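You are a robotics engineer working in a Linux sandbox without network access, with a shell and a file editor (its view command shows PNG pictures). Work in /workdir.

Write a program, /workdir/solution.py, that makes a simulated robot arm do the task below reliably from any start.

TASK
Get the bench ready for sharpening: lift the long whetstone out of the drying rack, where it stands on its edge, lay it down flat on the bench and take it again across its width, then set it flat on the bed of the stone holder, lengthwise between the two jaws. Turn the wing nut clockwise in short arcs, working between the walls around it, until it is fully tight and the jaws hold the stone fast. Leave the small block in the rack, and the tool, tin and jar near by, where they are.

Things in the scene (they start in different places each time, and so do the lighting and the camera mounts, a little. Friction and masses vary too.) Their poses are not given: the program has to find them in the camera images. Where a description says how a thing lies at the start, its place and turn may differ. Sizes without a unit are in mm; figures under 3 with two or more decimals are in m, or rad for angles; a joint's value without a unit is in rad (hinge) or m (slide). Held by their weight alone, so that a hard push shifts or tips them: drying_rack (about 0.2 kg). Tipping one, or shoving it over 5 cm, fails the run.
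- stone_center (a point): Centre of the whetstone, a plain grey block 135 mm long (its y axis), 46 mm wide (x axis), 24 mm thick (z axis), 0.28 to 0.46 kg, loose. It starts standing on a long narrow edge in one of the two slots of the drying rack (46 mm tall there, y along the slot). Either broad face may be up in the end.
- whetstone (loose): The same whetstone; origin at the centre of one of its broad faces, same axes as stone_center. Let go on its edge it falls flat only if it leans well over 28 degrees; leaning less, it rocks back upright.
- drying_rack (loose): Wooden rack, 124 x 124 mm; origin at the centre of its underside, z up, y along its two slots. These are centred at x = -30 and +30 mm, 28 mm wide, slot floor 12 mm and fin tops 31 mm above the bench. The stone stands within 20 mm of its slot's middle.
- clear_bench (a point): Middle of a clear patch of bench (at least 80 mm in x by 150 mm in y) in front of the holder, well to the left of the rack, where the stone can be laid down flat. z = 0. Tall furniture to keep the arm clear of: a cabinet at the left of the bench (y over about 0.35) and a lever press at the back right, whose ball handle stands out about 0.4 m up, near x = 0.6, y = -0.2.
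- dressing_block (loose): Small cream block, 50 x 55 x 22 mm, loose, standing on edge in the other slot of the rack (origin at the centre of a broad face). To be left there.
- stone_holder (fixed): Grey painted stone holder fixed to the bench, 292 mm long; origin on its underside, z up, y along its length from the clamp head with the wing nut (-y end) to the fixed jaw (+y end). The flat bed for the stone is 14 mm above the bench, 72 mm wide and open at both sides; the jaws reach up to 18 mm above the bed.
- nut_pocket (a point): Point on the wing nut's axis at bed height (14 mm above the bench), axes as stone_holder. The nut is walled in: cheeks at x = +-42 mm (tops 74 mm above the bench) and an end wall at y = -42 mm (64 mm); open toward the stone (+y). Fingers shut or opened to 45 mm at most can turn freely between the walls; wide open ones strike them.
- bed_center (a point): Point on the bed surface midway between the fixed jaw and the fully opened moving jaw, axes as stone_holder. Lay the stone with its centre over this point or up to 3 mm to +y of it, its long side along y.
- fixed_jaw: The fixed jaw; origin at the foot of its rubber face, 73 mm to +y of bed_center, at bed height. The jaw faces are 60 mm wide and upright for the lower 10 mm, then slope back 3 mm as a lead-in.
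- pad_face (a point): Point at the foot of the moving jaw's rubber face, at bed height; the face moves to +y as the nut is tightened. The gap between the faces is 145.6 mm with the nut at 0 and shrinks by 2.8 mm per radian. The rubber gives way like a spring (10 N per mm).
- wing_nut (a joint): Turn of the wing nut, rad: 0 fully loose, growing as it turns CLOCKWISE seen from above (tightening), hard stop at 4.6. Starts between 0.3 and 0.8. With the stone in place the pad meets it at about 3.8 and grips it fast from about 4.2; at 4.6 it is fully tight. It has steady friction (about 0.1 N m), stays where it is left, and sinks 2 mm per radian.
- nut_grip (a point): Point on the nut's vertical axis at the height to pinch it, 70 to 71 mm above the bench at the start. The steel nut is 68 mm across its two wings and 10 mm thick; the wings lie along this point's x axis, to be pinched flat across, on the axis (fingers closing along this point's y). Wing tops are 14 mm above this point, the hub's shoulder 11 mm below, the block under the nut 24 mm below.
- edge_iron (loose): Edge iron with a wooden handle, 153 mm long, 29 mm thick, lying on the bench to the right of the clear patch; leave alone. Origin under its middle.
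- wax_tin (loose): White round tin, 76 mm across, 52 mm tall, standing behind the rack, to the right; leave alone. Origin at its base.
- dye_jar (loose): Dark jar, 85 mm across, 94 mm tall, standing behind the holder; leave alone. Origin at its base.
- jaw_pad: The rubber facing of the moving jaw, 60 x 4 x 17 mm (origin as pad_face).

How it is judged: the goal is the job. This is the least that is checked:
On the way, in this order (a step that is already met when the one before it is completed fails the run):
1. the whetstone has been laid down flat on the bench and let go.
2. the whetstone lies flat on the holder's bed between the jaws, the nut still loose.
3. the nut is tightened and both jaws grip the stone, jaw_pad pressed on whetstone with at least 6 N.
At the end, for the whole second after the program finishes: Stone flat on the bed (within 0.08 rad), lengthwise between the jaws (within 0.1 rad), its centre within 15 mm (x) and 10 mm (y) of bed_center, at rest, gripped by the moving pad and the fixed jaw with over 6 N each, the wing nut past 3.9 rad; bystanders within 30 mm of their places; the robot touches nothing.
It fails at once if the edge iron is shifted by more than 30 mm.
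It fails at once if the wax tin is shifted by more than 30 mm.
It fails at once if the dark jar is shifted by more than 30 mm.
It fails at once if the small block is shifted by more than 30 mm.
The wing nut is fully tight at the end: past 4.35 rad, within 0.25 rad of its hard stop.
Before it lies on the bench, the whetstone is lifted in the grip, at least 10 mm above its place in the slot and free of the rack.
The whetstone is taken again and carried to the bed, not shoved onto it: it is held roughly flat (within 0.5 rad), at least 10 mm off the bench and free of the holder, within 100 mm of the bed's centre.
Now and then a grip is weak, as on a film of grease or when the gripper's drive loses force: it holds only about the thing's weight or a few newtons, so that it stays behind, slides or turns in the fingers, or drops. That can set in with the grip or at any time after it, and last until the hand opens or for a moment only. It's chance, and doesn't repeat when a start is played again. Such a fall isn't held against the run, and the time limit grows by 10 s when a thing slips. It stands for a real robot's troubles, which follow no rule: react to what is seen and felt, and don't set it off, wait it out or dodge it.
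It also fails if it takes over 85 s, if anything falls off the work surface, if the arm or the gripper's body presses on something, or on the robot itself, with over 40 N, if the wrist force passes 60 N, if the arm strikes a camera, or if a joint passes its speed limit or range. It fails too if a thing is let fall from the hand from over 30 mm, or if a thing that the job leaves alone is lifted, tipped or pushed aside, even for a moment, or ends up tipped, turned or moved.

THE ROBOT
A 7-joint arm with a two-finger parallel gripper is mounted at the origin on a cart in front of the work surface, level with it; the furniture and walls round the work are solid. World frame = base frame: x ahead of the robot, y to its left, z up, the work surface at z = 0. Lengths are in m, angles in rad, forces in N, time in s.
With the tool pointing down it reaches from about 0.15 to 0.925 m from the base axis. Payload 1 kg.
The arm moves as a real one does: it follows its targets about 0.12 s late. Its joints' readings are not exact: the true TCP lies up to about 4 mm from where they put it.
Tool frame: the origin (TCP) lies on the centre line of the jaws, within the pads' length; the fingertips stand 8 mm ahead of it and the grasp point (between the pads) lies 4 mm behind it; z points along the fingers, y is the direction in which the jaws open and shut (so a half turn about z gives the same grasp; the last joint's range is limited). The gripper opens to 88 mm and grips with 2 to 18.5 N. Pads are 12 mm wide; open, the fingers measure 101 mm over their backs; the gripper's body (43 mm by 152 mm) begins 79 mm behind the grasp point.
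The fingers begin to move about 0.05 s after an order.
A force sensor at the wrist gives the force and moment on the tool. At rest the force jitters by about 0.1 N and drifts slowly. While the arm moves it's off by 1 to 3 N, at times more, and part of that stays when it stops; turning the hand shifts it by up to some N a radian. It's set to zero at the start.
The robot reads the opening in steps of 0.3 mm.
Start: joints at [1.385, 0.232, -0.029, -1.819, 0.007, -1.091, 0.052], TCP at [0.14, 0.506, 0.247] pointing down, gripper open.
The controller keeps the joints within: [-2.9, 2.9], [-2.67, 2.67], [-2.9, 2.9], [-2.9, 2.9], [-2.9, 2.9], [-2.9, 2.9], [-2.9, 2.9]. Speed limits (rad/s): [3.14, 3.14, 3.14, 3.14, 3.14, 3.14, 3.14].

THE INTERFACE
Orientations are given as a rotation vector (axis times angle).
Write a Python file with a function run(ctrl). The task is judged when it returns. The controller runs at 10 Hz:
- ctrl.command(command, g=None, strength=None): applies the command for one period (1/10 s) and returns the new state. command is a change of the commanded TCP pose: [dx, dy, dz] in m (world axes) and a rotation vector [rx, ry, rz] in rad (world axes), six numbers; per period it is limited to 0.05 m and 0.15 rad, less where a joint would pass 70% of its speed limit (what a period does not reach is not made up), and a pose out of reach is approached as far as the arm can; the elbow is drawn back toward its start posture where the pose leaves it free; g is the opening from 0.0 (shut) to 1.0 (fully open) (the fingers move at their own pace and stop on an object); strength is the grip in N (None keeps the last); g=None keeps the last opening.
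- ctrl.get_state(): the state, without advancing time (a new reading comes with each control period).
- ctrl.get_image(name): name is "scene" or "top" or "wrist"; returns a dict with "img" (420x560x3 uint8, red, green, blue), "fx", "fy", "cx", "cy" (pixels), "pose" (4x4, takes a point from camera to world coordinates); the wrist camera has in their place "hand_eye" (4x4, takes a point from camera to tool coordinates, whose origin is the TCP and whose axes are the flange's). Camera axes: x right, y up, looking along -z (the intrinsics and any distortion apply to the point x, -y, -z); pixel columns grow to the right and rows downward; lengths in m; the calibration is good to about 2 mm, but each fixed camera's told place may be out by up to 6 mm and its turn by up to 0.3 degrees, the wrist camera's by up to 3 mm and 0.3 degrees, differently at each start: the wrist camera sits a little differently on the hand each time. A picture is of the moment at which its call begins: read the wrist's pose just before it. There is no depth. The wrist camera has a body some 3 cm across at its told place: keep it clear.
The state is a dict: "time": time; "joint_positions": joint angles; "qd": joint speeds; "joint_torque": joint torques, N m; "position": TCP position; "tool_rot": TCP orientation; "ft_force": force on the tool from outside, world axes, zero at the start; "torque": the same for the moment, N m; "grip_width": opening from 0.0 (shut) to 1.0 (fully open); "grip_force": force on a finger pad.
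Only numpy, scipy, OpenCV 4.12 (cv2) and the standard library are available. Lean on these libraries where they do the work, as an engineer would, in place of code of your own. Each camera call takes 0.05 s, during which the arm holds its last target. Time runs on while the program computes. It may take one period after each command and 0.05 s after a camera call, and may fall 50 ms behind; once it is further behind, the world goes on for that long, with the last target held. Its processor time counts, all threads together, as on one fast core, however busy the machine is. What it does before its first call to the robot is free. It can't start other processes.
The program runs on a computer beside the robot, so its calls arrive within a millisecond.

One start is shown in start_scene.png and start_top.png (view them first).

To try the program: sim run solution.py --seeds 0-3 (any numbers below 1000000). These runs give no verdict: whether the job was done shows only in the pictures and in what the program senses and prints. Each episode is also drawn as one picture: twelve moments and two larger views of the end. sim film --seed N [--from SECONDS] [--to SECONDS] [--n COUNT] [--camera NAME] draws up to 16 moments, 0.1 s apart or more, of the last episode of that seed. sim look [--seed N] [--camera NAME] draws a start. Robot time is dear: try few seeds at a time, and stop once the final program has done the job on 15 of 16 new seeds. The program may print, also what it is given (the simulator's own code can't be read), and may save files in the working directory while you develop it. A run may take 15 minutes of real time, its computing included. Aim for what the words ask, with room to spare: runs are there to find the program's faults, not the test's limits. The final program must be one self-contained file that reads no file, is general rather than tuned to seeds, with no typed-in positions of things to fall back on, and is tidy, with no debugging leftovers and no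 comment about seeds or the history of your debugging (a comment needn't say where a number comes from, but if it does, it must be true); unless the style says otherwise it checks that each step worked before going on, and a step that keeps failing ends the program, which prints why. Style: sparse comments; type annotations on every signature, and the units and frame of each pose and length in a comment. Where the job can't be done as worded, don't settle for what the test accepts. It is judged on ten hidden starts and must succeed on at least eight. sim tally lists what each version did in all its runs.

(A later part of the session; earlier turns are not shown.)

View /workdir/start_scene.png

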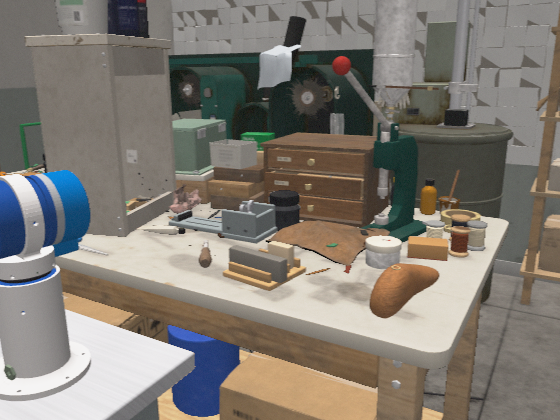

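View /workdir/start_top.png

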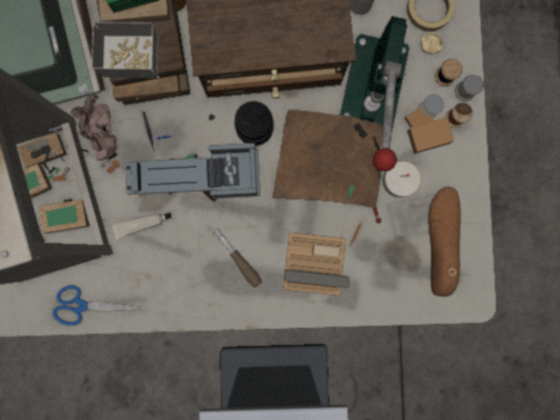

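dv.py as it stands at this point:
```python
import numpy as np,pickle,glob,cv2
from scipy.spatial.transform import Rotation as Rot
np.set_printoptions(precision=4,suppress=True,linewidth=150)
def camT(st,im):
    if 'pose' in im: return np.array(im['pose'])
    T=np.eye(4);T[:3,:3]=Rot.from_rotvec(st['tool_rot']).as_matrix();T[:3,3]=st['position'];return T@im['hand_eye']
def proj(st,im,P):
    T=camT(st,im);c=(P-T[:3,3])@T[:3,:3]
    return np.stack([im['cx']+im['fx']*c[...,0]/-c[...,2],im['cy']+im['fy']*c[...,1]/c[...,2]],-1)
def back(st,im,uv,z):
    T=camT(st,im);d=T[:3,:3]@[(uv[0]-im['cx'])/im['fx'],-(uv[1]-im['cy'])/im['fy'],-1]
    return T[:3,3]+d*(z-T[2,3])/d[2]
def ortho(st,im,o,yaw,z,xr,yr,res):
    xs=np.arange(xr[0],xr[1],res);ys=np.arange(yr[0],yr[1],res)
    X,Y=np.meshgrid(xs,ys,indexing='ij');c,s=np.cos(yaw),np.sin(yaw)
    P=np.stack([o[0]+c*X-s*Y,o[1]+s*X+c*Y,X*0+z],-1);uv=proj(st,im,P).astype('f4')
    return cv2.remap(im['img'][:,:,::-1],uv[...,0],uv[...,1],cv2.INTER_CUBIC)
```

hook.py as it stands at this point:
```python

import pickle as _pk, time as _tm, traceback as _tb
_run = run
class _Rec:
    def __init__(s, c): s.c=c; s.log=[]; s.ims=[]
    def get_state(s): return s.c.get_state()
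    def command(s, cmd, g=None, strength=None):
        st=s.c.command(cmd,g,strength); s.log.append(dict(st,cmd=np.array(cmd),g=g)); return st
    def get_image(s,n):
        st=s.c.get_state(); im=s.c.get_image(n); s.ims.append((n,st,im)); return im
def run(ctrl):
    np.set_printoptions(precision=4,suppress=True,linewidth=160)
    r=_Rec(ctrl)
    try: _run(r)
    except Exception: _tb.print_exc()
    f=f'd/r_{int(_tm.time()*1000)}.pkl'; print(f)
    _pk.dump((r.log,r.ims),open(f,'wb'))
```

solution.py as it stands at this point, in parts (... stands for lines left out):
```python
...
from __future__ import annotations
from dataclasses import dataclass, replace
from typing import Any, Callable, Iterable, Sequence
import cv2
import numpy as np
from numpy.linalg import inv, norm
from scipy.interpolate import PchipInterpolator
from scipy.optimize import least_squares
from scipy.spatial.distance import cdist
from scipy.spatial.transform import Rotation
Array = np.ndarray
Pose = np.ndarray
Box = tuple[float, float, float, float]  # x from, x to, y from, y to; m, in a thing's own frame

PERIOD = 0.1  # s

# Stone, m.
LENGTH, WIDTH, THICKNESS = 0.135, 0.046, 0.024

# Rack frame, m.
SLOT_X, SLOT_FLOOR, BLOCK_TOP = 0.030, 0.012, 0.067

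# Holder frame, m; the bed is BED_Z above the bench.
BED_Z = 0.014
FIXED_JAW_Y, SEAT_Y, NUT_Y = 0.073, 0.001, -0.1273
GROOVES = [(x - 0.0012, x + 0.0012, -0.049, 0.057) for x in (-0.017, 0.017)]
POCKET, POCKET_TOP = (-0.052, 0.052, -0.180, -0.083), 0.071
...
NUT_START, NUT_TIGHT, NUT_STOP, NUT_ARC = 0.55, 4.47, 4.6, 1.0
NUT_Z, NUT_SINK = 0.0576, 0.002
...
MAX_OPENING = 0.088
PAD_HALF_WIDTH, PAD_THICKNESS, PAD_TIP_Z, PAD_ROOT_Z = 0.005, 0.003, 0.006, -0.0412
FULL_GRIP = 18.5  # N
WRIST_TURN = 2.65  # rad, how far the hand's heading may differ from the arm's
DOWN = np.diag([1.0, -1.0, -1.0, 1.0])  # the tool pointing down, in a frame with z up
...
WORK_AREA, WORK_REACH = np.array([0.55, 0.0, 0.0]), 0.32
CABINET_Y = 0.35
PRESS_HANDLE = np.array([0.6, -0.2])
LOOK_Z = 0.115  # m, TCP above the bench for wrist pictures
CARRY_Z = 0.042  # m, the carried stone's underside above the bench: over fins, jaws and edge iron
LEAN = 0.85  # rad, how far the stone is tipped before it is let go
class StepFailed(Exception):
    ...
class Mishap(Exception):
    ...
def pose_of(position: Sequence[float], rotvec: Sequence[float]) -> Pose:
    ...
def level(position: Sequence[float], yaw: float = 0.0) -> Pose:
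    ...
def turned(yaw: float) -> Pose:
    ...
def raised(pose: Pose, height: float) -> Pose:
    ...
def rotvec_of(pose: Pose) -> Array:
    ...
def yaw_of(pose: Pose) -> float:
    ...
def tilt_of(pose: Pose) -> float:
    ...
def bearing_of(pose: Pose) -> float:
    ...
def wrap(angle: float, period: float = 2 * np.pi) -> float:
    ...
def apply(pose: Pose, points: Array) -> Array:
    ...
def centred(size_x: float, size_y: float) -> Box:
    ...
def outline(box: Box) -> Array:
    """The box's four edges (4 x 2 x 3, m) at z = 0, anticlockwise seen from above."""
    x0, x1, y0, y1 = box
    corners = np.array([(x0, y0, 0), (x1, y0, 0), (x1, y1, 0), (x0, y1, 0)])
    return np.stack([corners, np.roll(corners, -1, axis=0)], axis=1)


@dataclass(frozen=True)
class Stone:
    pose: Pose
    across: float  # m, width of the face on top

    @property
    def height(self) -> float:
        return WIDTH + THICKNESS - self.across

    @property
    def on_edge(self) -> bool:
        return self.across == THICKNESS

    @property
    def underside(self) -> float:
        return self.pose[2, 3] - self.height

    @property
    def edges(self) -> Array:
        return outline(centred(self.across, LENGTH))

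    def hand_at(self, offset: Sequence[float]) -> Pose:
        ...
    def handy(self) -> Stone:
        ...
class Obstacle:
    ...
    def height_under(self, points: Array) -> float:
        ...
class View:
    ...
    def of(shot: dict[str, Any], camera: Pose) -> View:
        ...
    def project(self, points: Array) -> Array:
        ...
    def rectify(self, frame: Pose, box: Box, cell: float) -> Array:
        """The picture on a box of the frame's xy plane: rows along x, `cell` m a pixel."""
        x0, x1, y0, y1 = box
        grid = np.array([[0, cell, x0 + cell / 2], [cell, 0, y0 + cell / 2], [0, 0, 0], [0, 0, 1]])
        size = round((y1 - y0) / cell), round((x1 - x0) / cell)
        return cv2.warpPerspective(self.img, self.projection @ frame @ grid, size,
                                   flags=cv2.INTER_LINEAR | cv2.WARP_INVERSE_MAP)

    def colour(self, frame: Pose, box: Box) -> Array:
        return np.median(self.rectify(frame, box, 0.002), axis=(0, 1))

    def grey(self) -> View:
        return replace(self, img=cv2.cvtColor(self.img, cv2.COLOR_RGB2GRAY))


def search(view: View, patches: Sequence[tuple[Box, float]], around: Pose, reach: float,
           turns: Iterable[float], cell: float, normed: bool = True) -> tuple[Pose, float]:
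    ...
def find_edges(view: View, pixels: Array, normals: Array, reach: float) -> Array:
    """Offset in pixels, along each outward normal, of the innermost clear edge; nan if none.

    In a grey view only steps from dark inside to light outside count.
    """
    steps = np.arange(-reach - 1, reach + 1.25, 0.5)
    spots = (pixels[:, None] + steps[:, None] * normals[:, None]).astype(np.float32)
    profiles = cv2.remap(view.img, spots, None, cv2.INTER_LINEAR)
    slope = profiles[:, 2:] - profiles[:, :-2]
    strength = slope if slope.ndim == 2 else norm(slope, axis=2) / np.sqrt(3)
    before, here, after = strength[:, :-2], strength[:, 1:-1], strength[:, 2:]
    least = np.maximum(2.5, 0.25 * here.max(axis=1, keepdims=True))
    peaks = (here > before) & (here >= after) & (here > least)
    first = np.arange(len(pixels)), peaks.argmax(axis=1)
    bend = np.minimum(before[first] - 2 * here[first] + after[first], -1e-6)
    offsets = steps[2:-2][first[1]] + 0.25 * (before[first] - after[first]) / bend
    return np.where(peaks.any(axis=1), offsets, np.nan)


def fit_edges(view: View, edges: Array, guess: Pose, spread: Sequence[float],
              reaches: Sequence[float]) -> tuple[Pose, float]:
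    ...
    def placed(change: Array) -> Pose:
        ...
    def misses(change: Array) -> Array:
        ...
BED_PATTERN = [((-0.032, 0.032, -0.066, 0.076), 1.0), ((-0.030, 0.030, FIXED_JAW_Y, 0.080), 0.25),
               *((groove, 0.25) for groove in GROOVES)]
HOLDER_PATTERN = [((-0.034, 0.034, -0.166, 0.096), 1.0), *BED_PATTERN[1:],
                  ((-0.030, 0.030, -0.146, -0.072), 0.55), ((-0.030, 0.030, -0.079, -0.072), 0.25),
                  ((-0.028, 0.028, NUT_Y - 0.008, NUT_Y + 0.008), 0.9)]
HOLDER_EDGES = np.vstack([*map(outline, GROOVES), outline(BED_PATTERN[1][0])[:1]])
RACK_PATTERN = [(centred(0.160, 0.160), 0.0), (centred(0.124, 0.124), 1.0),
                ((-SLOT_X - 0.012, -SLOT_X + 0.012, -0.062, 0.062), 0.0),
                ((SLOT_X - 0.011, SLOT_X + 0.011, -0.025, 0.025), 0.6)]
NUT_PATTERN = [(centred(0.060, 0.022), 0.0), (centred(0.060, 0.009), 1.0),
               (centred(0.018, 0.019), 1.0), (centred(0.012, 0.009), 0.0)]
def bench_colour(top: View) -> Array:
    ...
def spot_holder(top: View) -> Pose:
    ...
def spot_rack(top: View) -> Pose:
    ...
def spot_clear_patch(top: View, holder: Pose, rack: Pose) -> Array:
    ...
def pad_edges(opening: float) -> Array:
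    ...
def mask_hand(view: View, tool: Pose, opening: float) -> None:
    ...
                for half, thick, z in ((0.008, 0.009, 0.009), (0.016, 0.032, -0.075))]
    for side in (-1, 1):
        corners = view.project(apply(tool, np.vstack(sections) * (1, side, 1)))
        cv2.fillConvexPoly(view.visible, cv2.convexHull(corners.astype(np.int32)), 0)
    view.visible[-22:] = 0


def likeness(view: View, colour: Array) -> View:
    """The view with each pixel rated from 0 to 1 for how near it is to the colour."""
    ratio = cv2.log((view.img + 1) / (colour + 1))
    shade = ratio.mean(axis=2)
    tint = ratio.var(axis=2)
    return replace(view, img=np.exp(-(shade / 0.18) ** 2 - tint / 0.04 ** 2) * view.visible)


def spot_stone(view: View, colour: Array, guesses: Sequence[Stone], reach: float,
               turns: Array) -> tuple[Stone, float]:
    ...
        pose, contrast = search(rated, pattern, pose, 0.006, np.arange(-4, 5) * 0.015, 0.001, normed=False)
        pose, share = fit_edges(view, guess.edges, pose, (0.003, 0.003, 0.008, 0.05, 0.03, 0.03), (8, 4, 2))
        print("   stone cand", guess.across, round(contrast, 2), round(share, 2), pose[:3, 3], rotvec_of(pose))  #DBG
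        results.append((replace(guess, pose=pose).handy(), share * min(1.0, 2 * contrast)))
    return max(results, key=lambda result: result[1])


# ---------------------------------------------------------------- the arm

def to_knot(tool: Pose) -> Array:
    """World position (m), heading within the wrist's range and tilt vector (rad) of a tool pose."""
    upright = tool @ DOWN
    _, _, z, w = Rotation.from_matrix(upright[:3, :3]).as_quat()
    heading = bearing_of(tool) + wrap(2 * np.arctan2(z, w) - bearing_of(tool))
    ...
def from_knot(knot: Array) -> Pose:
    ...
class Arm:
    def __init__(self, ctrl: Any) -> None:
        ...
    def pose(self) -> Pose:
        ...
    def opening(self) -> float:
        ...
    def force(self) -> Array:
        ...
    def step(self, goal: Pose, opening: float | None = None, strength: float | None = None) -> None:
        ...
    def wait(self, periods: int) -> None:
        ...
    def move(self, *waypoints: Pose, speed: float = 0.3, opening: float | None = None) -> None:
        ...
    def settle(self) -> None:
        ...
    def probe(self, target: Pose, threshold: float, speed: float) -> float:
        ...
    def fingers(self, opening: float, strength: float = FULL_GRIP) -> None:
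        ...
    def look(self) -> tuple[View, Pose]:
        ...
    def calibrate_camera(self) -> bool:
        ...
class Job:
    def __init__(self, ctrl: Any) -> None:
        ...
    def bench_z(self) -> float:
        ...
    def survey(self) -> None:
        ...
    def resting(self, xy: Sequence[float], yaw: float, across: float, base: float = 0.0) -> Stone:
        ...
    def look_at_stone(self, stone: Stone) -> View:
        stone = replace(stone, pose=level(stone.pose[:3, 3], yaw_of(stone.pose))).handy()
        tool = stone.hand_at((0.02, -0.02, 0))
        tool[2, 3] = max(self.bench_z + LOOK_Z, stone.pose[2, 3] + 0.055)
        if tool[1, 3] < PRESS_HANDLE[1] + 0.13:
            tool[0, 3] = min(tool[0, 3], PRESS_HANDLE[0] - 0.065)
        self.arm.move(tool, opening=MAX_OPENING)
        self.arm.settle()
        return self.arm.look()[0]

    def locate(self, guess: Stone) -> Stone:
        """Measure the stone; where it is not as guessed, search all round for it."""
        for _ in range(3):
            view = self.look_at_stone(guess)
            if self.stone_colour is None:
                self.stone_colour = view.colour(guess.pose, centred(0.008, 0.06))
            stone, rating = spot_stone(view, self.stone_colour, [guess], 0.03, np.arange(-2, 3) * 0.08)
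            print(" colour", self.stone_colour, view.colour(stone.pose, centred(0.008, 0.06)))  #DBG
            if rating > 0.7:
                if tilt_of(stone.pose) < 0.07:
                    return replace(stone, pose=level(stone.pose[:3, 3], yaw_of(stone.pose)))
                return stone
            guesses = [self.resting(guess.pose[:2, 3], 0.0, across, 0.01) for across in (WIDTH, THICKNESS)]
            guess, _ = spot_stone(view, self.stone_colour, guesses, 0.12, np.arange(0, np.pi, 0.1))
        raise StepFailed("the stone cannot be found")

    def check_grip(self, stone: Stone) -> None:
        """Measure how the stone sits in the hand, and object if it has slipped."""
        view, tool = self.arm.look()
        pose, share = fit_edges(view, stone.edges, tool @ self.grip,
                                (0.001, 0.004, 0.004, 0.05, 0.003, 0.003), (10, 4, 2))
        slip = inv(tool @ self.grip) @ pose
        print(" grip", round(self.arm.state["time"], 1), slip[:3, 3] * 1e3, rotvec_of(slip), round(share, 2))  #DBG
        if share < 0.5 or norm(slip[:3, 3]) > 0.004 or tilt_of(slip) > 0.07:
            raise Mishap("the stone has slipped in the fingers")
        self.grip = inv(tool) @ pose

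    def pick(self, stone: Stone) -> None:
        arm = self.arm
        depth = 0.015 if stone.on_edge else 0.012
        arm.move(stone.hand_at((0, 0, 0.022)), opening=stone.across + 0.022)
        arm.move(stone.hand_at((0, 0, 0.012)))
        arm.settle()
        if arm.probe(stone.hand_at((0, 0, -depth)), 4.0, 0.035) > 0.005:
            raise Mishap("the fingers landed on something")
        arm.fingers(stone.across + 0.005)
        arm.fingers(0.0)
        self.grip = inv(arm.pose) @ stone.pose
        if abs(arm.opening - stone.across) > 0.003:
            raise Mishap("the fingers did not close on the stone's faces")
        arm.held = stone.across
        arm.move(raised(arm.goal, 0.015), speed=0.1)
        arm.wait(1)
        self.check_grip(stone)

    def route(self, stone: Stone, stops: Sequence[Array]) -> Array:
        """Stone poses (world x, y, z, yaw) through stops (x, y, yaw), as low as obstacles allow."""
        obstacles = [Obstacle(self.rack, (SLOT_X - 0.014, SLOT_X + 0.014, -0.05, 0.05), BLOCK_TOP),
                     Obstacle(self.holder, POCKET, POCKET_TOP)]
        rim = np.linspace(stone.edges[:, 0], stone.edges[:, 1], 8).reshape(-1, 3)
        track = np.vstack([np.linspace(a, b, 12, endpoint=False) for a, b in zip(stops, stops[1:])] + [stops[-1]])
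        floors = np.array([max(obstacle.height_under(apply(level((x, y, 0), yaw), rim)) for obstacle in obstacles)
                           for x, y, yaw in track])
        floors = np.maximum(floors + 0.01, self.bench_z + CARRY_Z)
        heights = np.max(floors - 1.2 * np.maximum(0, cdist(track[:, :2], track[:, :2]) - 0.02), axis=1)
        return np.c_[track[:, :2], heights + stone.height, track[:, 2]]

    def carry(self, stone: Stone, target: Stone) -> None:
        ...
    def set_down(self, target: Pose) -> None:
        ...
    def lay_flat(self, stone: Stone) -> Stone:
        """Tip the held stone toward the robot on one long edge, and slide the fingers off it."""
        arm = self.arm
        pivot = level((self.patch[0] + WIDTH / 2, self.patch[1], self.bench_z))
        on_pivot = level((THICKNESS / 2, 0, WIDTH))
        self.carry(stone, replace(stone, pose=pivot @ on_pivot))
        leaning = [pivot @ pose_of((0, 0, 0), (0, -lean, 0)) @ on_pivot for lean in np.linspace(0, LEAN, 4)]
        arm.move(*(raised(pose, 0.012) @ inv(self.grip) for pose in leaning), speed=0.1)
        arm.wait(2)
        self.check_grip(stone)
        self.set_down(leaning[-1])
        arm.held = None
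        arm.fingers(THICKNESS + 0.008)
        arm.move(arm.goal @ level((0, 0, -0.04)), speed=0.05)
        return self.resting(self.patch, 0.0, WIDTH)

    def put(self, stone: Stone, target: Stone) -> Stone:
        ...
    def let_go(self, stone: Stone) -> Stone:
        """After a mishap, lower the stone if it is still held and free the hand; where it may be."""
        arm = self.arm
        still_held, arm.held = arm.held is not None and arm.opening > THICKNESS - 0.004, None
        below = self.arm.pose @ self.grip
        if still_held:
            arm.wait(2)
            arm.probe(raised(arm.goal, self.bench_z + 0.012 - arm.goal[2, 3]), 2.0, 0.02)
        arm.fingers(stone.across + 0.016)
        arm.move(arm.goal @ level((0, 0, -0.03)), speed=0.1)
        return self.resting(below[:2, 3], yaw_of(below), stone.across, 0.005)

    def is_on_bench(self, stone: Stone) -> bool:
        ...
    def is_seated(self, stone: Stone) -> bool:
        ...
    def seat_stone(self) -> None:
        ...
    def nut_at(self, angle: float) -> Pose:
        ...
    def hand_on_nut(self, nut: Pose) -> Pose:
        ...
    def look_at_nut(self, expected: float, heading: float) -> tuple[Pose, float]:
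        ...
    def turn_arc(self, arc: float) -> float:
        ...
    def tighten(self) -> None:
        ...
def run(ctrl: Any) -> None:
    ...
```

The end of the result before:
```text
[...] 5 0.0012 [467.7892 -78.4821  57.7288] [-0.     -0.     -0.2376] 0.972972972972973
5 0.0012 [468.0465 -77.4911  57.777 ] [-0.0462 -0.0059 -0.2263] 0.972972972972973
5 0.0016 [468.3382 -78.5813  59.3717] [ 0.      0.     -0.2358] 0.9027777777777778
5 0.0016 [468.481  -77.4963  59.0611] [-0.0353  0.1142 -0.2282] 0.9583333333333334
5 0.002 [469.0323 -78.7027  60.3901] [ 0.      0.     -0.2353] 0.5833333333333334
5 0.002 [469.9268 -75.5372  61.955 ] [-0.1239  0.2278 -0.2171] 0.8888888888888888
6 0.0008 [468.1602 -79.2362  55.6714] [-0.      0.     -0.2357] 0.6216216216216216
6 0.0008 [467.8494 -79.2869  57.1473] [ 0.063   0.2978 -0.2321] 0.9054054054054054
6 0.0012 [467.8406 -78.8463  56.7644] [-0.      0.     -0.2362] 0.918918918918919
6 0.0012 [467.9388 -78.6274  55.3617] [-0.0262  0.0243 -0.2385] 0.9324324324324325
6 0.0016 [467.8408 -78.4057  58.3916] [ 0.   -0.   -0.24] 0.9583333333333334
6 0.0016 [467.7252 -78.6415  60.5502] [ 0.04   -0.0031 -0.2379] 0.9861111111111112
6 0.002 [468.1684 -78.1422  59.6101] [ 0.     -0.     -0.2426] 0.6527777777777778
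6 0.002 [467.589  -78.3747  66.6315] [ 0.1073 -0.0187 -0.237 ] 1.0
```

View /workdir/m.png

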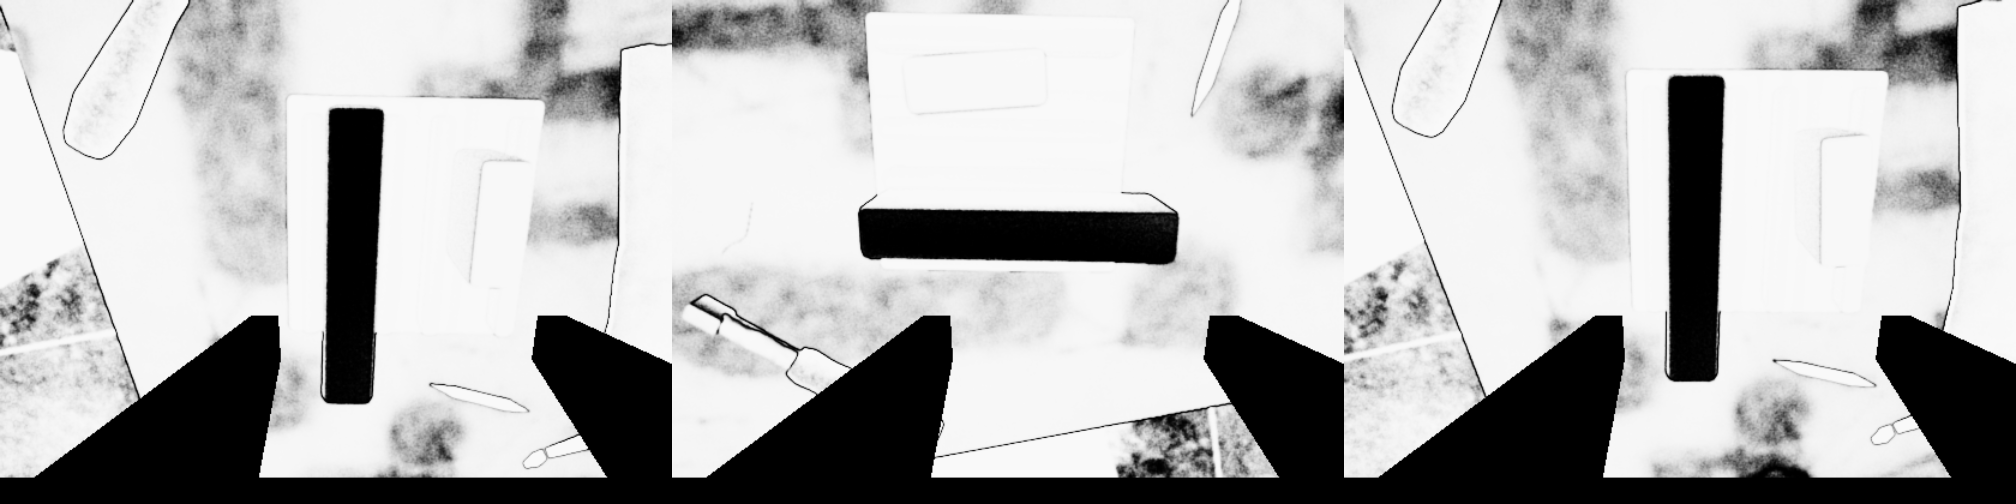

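```bash
cd /workdir; python3 - <<'E'
s=open('solution.py').read()
a=s.index("def likeness(");b=s.index("# ---------------------------------------------------------------- the arm")
s=s[:a]+'''def unlike(view: View, colour: Array, shade_spread: float) -> View:
    """The view with each pixel rated from 0, for the colour, to 1 for one clearly different."""
    ratio = cv2.log((view.img + 1) / (colour + 1))
    mean = np.full((1, 3), 1 / 3)
    shade = cv2.transform(ratio, mean)
    tint = cv2.transform(ratio ** 2, mean) - shade ** 2
    distance = (shade / shade_spread) ** 2 + tint / 0.05 ** 2
    return replace(view, img=1 - 1 / (1 + distance ** 2))


def fit_stone(view: View, stone: Stone, spread: Sequence[float]) -> tuple[Stone, float]:
    """The stone laid on the outline of its top face, and the share of the outline that agrees."""
    rated = unlike(view, view.colour(stone.pose, centred(0.008, 0.09)), 0.12)
    face = outline(centred(stone.across - 2 * BEVEL, LENGTH - 2 * BEVEL))
    pose, share = fit_edges(rated, face, stone.pose, spread, (9, 4, 2))
    return replace(stone, pose=pose), share


def spot_stone(view: View, colour: Array, guesses: Sequence[Stone], reach: float,
               turns: Array) -> tuple[Stone, float]:
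    """The stone that fits the view best, from within `reach` m of the guesses, and its rating."""
    rated = unlike(view, colour, 0.2)
    rated.img[view.visible == 0] = 0.7
    results = []
    for guess in guesses:
        pattern = [(centred(guess.across + 0.016, LENGTH + 0.016), 1.0),
                   (centred(guess.across - 2 * BEVEL, LENGTH - 2 * BEVEL), 0.0)]
        pose, _ = search(rated, pattern, guess.levelled().pose, reach, turns, 0.003, normed=False)
        pose, contrast = search(rated, pattern, pose, 0.006, np.arange(-4, 5) * 0.015, 0.001, normed=False)
        stone, share = fit_stone(view, replace(guess, pose=pose), (0.003, 0.003, 0.008, 1e-5, 1e-5, 0.03))
        print("   stone cand", guess.across, round(contrast, 2), round(share, 2), stone.pose[:3, 3], rotvec_of(stone.pose))  #DBG
        if share < 0.8:
            stone, share = fit_stone(view, stone, (0.003, 0.003, 0.008, 0.05, 0.03, 0.03))
            print("   tilted    ", guess.across, round(contrast, 2), round(share, 2), stone.pose[:3, 3], rotvec_of(stone.pose))  #DBG
        results.append((stone.handy(), share * min(1.0, 3 * contrast)))
    return max(results, key=lambda result: result[1])


'''+s[b:]
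s=s.replace("LENGTH, WIDTH, THICKNESS = 0.135, 0.046, 0.024","LENGTH, WIDTH, THICKNESS = 0.135, 0.046, 0.024\nBEVEL = 0.0014  # how far inside the rounded edges a face looks to end")
s=s.replace('''    @property
    def edges(self) -> Array:
        return outline(centred(self.across, LENGTH))
''','''    def levelled(self) -> Stone:
        return replace(self, pose=level(self.pose[:3, 3], yaw_of(self.pose)))
''')
s=s.replace('''    """Offset in pixels, along each outward normal, of the innermost clear edge; nan if none.

    In a grey view only steps from dark inside to light outside count.
    """''','''    """Pixels along each outward normal to the innermost step from dark to light; nan if none."""''')
s=s.replace('''    strength = slope if slope.ndim == 2 else norm(slope, axis=2) / np.sqrt(3)
    before, here, after = strength[:, :-2], strength[:, 1:-1], strength[:, 2:]
    least = np.maximum(2.5, 0.25''','''    before, here, after = slope[:, :-2], slope[:, 1:-1], slope[:, 2:]
    least = np.maximum(0.01 * view.img.max(), 0.25''')
s=s.replace('''        stone = replace(stone, pose=level(stone.pose[:3, 3], yaw_of(stone.pose))).handy()
        tool = stone.hand_at((0.02, -0.02, 0))''','''        tool = stone.levelled().handy().hand_at((0.02, -0.02, 0))''')
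s=s.replace('''                if tilt_of(stone.pose) < 0.07:
                    return replace(stone, pose=level(stone.pose[:3, 3], yaw_of(stone.pose)))
                return stone''','''                return stone.levelled() if tilt_of(stone.pose) < 0.07 else stone''')
s=s.replace('''        pose, share = fit_edges(view, stone.edges, tool @ self.grip,
                                (0.001, 0.004, 0.004, 0.05, 0.003, 0.003), (10, 4, 2))
        slip = inv(tool @ self.grip) @ pose''','''        expected = replace(stone, pose=tool @ self.grip)
        seen, share = fit_stone(view, expected, (0.001, 0.004, 0.002, 0.02, 0.002, 0.003))
        slip = inv(expected.pose) @ seen.pose''')
s=s.replace("self.grip = inv(tool) @ pose","self.grip = inv(tool) @ seen.pose")
s=s.replace('''        arm.move(stone.hand_at((0, 0, 0.022)), opening''','''        self.grip = inv(stone.hand_at((0, 0, -depth))) @ stone.pose
        arm.move(stone.hand_at((0, 0, 0.022)), opening''')
s=s.replace('''        rim = np.linspace(stone.edges[:, 0], stone.edges[:, 1], 8).reshape(-1, 3)''','''        edges = outline(centred(stone.across, LENGTH))
        rim = np.linspace(edges[:, 0], edges[:, 1], 8).reshape(-1, 3)''')
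open('solution.py','w').write(s)
E
cat solution.py hook.py > dev.py; sim run dev.py --seeds 1
```

```text
seed 1: stopped at 20.79 s: the arm or the gripper's body pressed on something with over 40 N (arm wrist1 on cubby_c0) (20.79 s, 0.38 s of it while the program computed)
  peaks (forces smoothed over 0.04 s; joint_speed as a share of its limit): {'wrist_N': 6.92, 'joint_speed': 0.36}
  printed:
    top [0.646  0.2202 0.014 ] 0.06000000000000083 [ 0.4909 -0.0645  0.    ] -0.20159265358979983 [0.4475 0.228 ]
    calib [-0.6565 -1.7529 -0.0402] [ 3.9502  0.0004 -0.4743] 0.9393939393939394
    calib [-0.7002 -1.8158  0.1019] [ 4.1766  0.     -1.6175] 0.9696969696969697
    holder [0.6501 0.216  0.0135] 0.046413755615153915 0.940654993057251 1.0
       stone cand 0.024 0.91 0.99 [ 0.4653 -0.0757  0.0574] [ 0.      0.     -0.2238]
     colour [97.2986 91.0088 80.658 ] [96.9227 91.2901 81.0023]
    STONE 5.5 0.024 [ 0.4653 -0.0757  0.0574] 0.011869369229439718 -0.22384274847263919
     grip 9.0 [-0.9194 -0.2002  0.1559] [-0.0242 -0.     -0.0009] 0.95
     route 13 0.04150710378314224
     grip 13.8 [  4.6954  -1.0124 -23.764 ] [ 0.0022 -0.      0.0278] 0.68
    13.8 s: the stone has slipped in the fingers; trying again
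       stone cand 0.024 0.27 0.54 [0.4631 0.2415 0.0473] [ 0.     -0.      0.0153]
       tilted     0.024 0.27 0.57 [0.4632 0.2247 0.0146] [-0.014  -0.018   0.0127]
     colour [97.2986 91.0088 80.658 ] [72.514  68.8932 61.1549]
       stone cand 0.046 0.38 0.66 [0.4549 0.2287 0.0238] [ 0.     -0.      0.0153]
       tilted     0.046 0.38 0.83 [0.4535 0.2287 0.0236] [0.0125 0.3847 0.0173]
       stone cand 0.024 0.38 0.0 [0.4885 0.3319 0.0555] [0.    0.    1.585]
       tilted     0.024 0.38 0.0 [0.4885 0.3319 0.0555] [0.    0.    1.585]
       stone cand 0.046 0.25 0.66 [0.4561 0.2288 0.0239] [ 0.     -0.      0.0132]
       tilted     0.046 0.25 0.8 [0.4591 0.2289 0.0218] [-0.0007  0.3944  0.0139]
     colour [97.2986 91.0088 80.658 ] [71.1591 67.6288 59.8215]
       stone cand 0.046 0.33 0.0 [0.5041 0.3473 0.0335] [0.    0.    1.585]
       tilted     0.046 0.33 0.0 [0.5041 0.3473 0.0335] [0.    0.    1.585]
       stone cand 0.024 0.37 0.0 [0.4925 0.3329 0.0555] [0.    0.    1.585]
       tilted     0.024 0.37 0.0 [0.4925 0.3329 0.0555] [0.    0.    1.585]
seed 1 drawn, picture: /workdir/pics/film_5_1.png
1 run
```

```bash
cd /workdir; sim film --seed 1 --from 9 --to 18 --n 16 --camera wrist;  sim film --seed 1 --from 11 --to 20 --n 12 --camera scene; ls d
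```

```text
picture: /workdir/pics/part_0_1.png
picture: /workdir/pics/part_1_1.png
p_1799215368883.pkl
q_1799215520096.pkl
q_1799215522310.pkl
r_1799216647877.pkl
```

View /workdir/pics/part_0_1.png

View /workdir/pics/part_1_1.png

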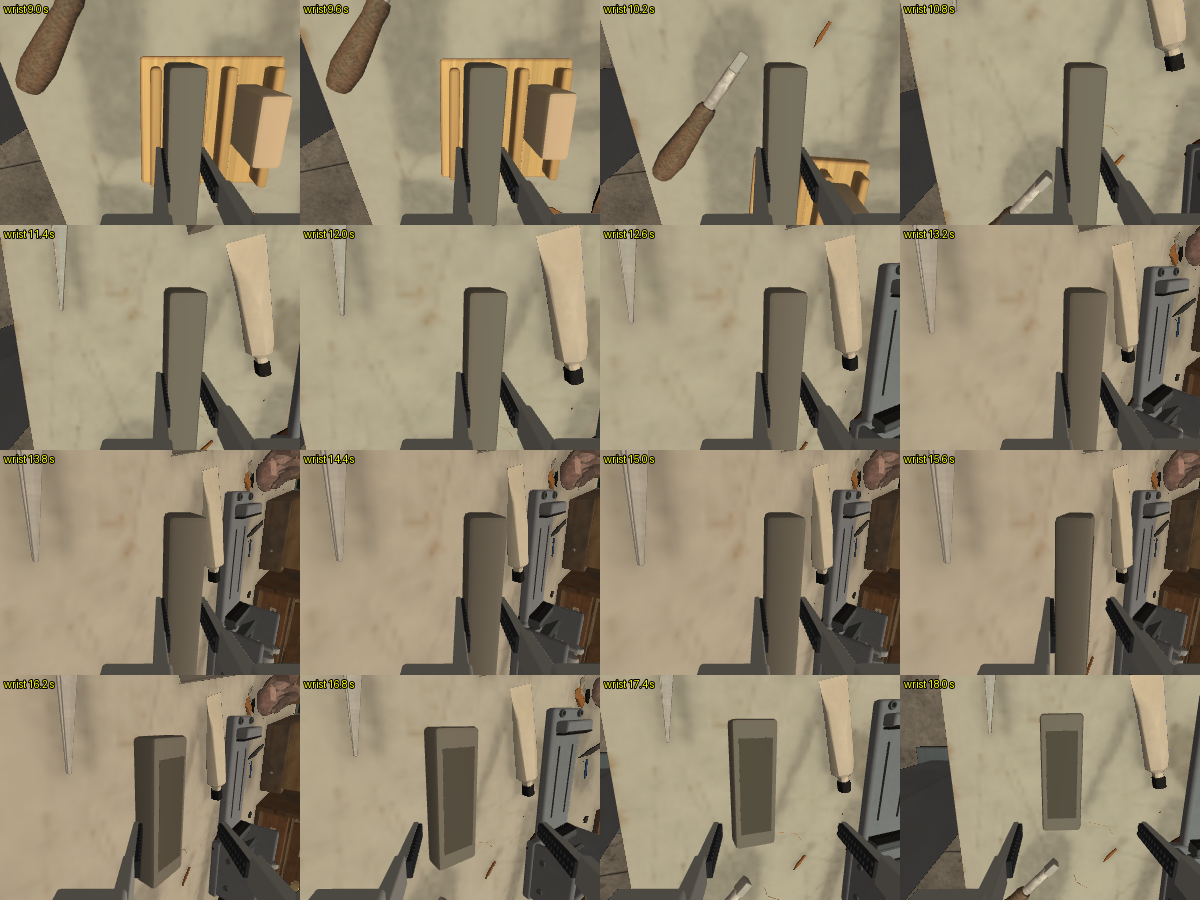

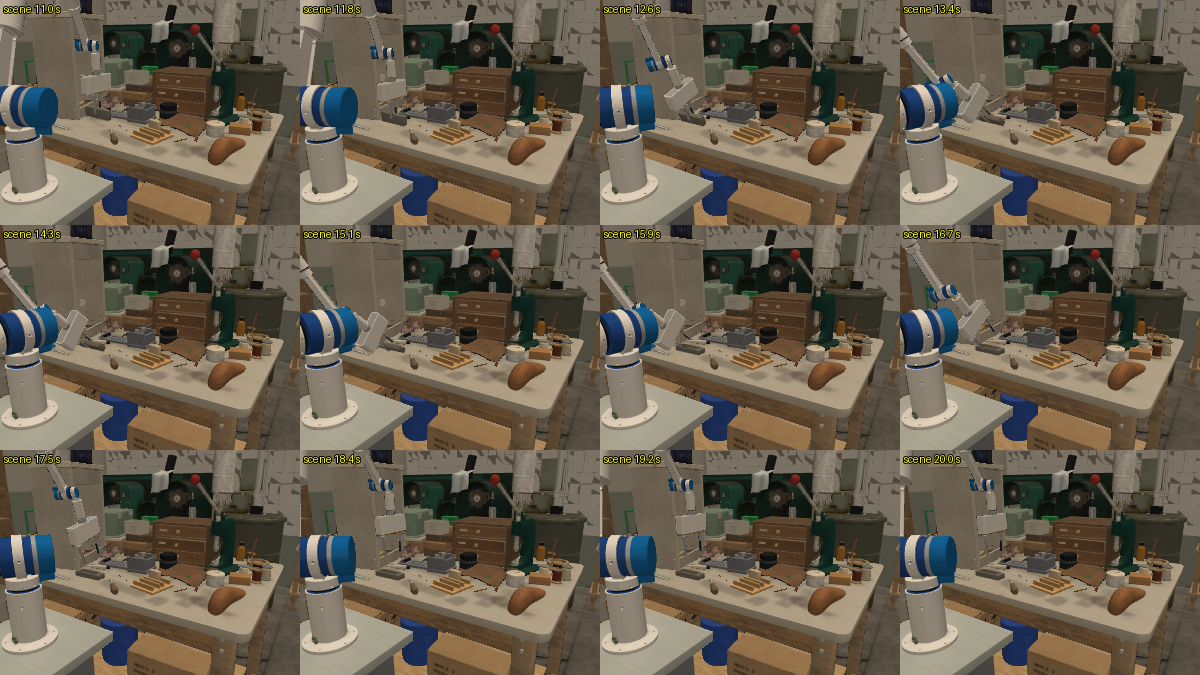

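```bash
cd /workdir; python3 - <<'E'
s=open('solution.py').read()
s=s.replace('''    def colour(self, frame: Pose, box: Box) -> Array:
        return np.median(self.rectify(frame, box, 0.002), axis=(0, 1))
''','''    def colour(self, points: Array) -> Array:
        """Median colour of those world points that can be seen."""
        pixels = self.project(points)[None].astype(np.float32)
        seen = cv2.remap(self.visible, pixels, None, cv2.INTER_LINEAR) > 0.9
        colours = cv2.remap(self.img, pixels, None, cv2.INTER_LINEAR)[seen]
        return np.median(colours, axis=0) if seen.any() else np.zeros(3, np.float32)
''')
s=s.replace('''    def levelled(self) -> Stone:''','''    def rim(self, inset: float) -> Array:
        """World points round the top face, `inset` m inside its edges."""
        edges = outline(centred(self.across - 2 * inset, LENGTH - 2 * inset))
        return apply(self.pose, np.linspace(edges[:, 0], edges[:, 1], 16).reshape(-1, 3))

    def levelled(self) -> Stone:''')
s=s.replace("view.colour(stone.pose, centred(0.008, 0.09)), 0.12)","view.colour(stone.rim(0.0045)), 0.12)")
s=s.replace("rated = unlike(view, colour, 0.2)","rated = unlike(view, 0.87 * colour, 0.25)  # the broad faces have a darker middle")
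s=s.replace("view.colour(guess.pose, centred(0.008, 0.06))","view.colour(guess.rim(0.01))")
s=s.replace("view.colour(stone.pose, centred(0.008, 0.06))","view.colour(stone.rim(0.0045))")
s=s.replace("results.append((stone.handy(), share * min(1.0, 3 * contrast)))","results.append((stone.handy(), (0.1 + share) * min(1.0, 2.5 * contrast)))")
s=s.replace("if rating > 0.7:","if rating > 0.8:")
s=s.replace('''        edges = outline(centred(stone.across, LENGTH))
        rim = np.linspace(edges[:, 0], edges[:, 1], 8).reshape(-1, 3)''','''        rim = Stone(np.eye(4), stone.across).rim(0.0)''')
s=s.replace('''        if tool[1, 3] < PRESS_HANDLE''','''        tool[1, 3] = min(tool[1, 3], CABINET_Y - 0.11)
        if tool[1, 3] < PRESS_HANDLE''')
s=s.replace("self.grip = inv(tool) @ seen.pose","self.grip = self.grip @ level((0, slip[1, 3], 0))")
s=s.replace('''        self.grip = inv(arm.pose) @ stone.pose
''','''        _, along, above = (inv(stone.pose) @ arm.pose)[:3, 3]
        self.grip = inv(stone.hand_at((0, along, above))) @ stone.pose
''')
s=s.replace('''        leaning = [''','''        self.check_grip(stone)
        leaning = [''')
s=s.replace('''        arm.wait(2)
        self.check_grip(stone)
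        self.set_down(leaning[-1])''','''        self.set_down(leaning[-1])''')
s=s.replace("arm.goal[2, 3]), 2.0, 0.02)","arm.goal[2, 3]), 6.0, 0.025)")
open('solution.py','w').write(s)
E
cat > hook.py <<'E'

import pickle as _pk, time as _tm, traceback as _tb
_run = run
class _Rec:
    def __init__(s, c, f): s.c=c; s.f=f
    def get_state(s): return s.c.get_state()
    def command(s, cmd, g=None, strength=None):
        st=s.c.command(cmd,g,strength); _pk.dump(dict(st,cmd=np.array(cmd),g=g),s.f); return st
    def get_image(s,n):
        st=s.c.get_state(); im=s.c.get_image(n); _pk.dump((n,st,im),s.f); return im
def run(ctrl):
    np.set_printoptions(precision=4,suppress=True,linewidth=160)
    f=f'd/r_{int(_tm.time()*1000)}.pkl'; print(f)
    try: _run(_Rec(ctrl,open(f,'wb',buffering=0)))
    except Exception: _tb.print_exc()
E
cat >> dv.py <<'E'
def load(f=-1):
    if isinstance(f,int): f=sorted(glob.glob('d/r_*'))[f]
    log=[];ims=[];h=open(f,'rb')
    while 1:
        try: r=pickle.load(h)
        except EOFError: return log,ims
        (log if isinstance(r,dict) else ims).append(r)
def sheet(ims,name='m.png',n=4,sc=.85):
    L=[cv2.putText(cv2.resize(i[2]['img'][:,:,::-1],None,fx=sc,fy=sc),'%.1f'%i[1]['time'],(5,20),0,.7,(0,255,255),2) for i in ims]
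    L+=[L[0]*0]*(-len(L)%n);cv2.imwrite(name,np.vstack([np.hstack(L[k:k+n]) for k in range(0,len(L),n)]))
def dump(log,a,b):
    for s in log:
        if a<=s['time']<=b:
            R=Rot.from_rotvec(s['tool_rot']).as_matrix()
            print('%.2f'%s['time'],np.round(s['position']*1e3,1),'%.3f'%np.arctan2(R[1,0],R[0,0]),np.round(s['ft_force'],1),np.round(s['torque'],3),'w%.1f f%.1f'%(s['grip_width']*88,s['grip_force']),'q7 %.2f'%s['joint_positions'][6])
E
rm d/r_*; cat solution.py hook.py > dev.py; sim run dev.py --seeds 1; python3 -c "
from dv import *
sheet(load()[1][3:19])"
```

View /workdir/m.png

```text
seed 1: ran (73.45 s, 0.15 s of it while the program computed)
  peaks (forces smoothed over 0.04 s; joint_speed as a share of its limit): {'wrist_N': 7.8, 'joint_speed': 0.44}
  printed:
    d/r_1799216846626.pkl
    top [0.646  0.2202 0.014 ] 0.06000000000000083 [ 0.4909 -0.0645  0.    ] -0.20159265358979983 [0.4475 0.228 ]
    calib [-0.6396 -1.7646 -0.0746] [ 3.7433  0.0003 -0.2954] 0.9848484848484849
    calib [-0.701  -1.8198  0.0752] [ 3.5324  0.0001 -2.0003] 0.9393939393939394
    holder [0.6501 0.216  0.0136] 0.04635878102344829 0.9386646747589111 1.0
       stone cand 0.024 0.84 0.96 [ 0.4653 -0.0756  0.0575] [ 0.     -0.     -0.2237]
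     colour [97.1152 90.9329 80.6117] [97.2903 91.1036 81.0226]
    STONE 5.5 0.024 [ 0.4653 -0.0756  0.0575] 0.011971940826239286 -0.22370710373484456
     grip 9.0 [-0.4767 -0.2674  1.9913] [-0.0179 -0.     -0.0001] 0.95
     route 13 0.04155599223589509
     grip 11.2 [-0.74    0.2579  3.6125] [ 0.0146 -0.      0.0009] 0.92
     touch -0.0007626262362178324
       stone cand 0.046 0.76 0.83 [0.4538 0.2279 0.0235] [ 0.     -0.      0.0025]
     colour [97.1152 90.9329 80.6117] [94.9863 90.4361 81.2159]
    STONE 19.9 0.046 [0.4538 0.2279 0.0235] -5.763668708572839e-05 0.002501381625221539
     on bed [-195.5005   20.9547    9.9424] -0.04385739939822674
     grip 23.6 [-0.2794 -0.2326  0.7031] [ 0.0005 -0.     -0.0021] 0.98
     route 13 0.04155599223589508
     grip 25.6 [-0.3467  0.0779  0.582 ] [ 0.0195  0.     -0.0033] 0.95
     touch 0.00018581828577231806
       stone cand 0.046 0.74 1.0 [0.6503 0.2172 0.037 ] [ 0.     -0.      0.0435]
     colour [97.1152 90.9329 80.6117] [107.2489 101.9568  91.7515]
    STONE 29.1 0.046 [0.6503 0.2172 0.037 ] 0.013473474046552872 0.04346111055535342
     on bed [ 0.3429  1.1681 23.4735] -0.002897670468094861
    NUT 31.4 0.2839999999999984 0.7584264874458313 [   2.175  -125.3853   66.5   ]
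     arc 37.5 1.0 0.9999259059513108 1.2839259059513093
     arc 39.8 1.0 0.9996241676965103 2.2835500736478194
     arc 41.0 0.2755866519949406 0.27718126194913095 2.5607313355969503
    NUT 42.6 2.522731335596949 0.7473180890083313 [   0.4673 -125.219    62.4785]
     arc 49.9 1.0 0.9988950608787552 3.521626396475704
     arc 51.9 1.0 0.6561038554017053 4.17773025187741
    NUT 53.9 4.103730251877408 0.7388570308685303 [   1.3908 -126.8475   59.2445]
     arc 60.0 0.7462697481225913 0.023263869717838226 4.126994121595247
    NUT 61.6 4.100994121595245 0.7300135493278503 [   2.087  -125.7491   59.346 ]
     arc 65.4 0.7490058784047546 0.09383073790899976 4.194824859504244
    NUT 67.4 4.100824859504243 0.7293415069580078 [   2.3927 -125.4903   59.2104]
     arc 71.5 0.7491751404957565 0.021767220959541866 4.122592080463785
    gave up: the wing nut could not be turned fully tight
seed 1 drawn, picture: /workdir/pics/film_6_1.png
1 run
```

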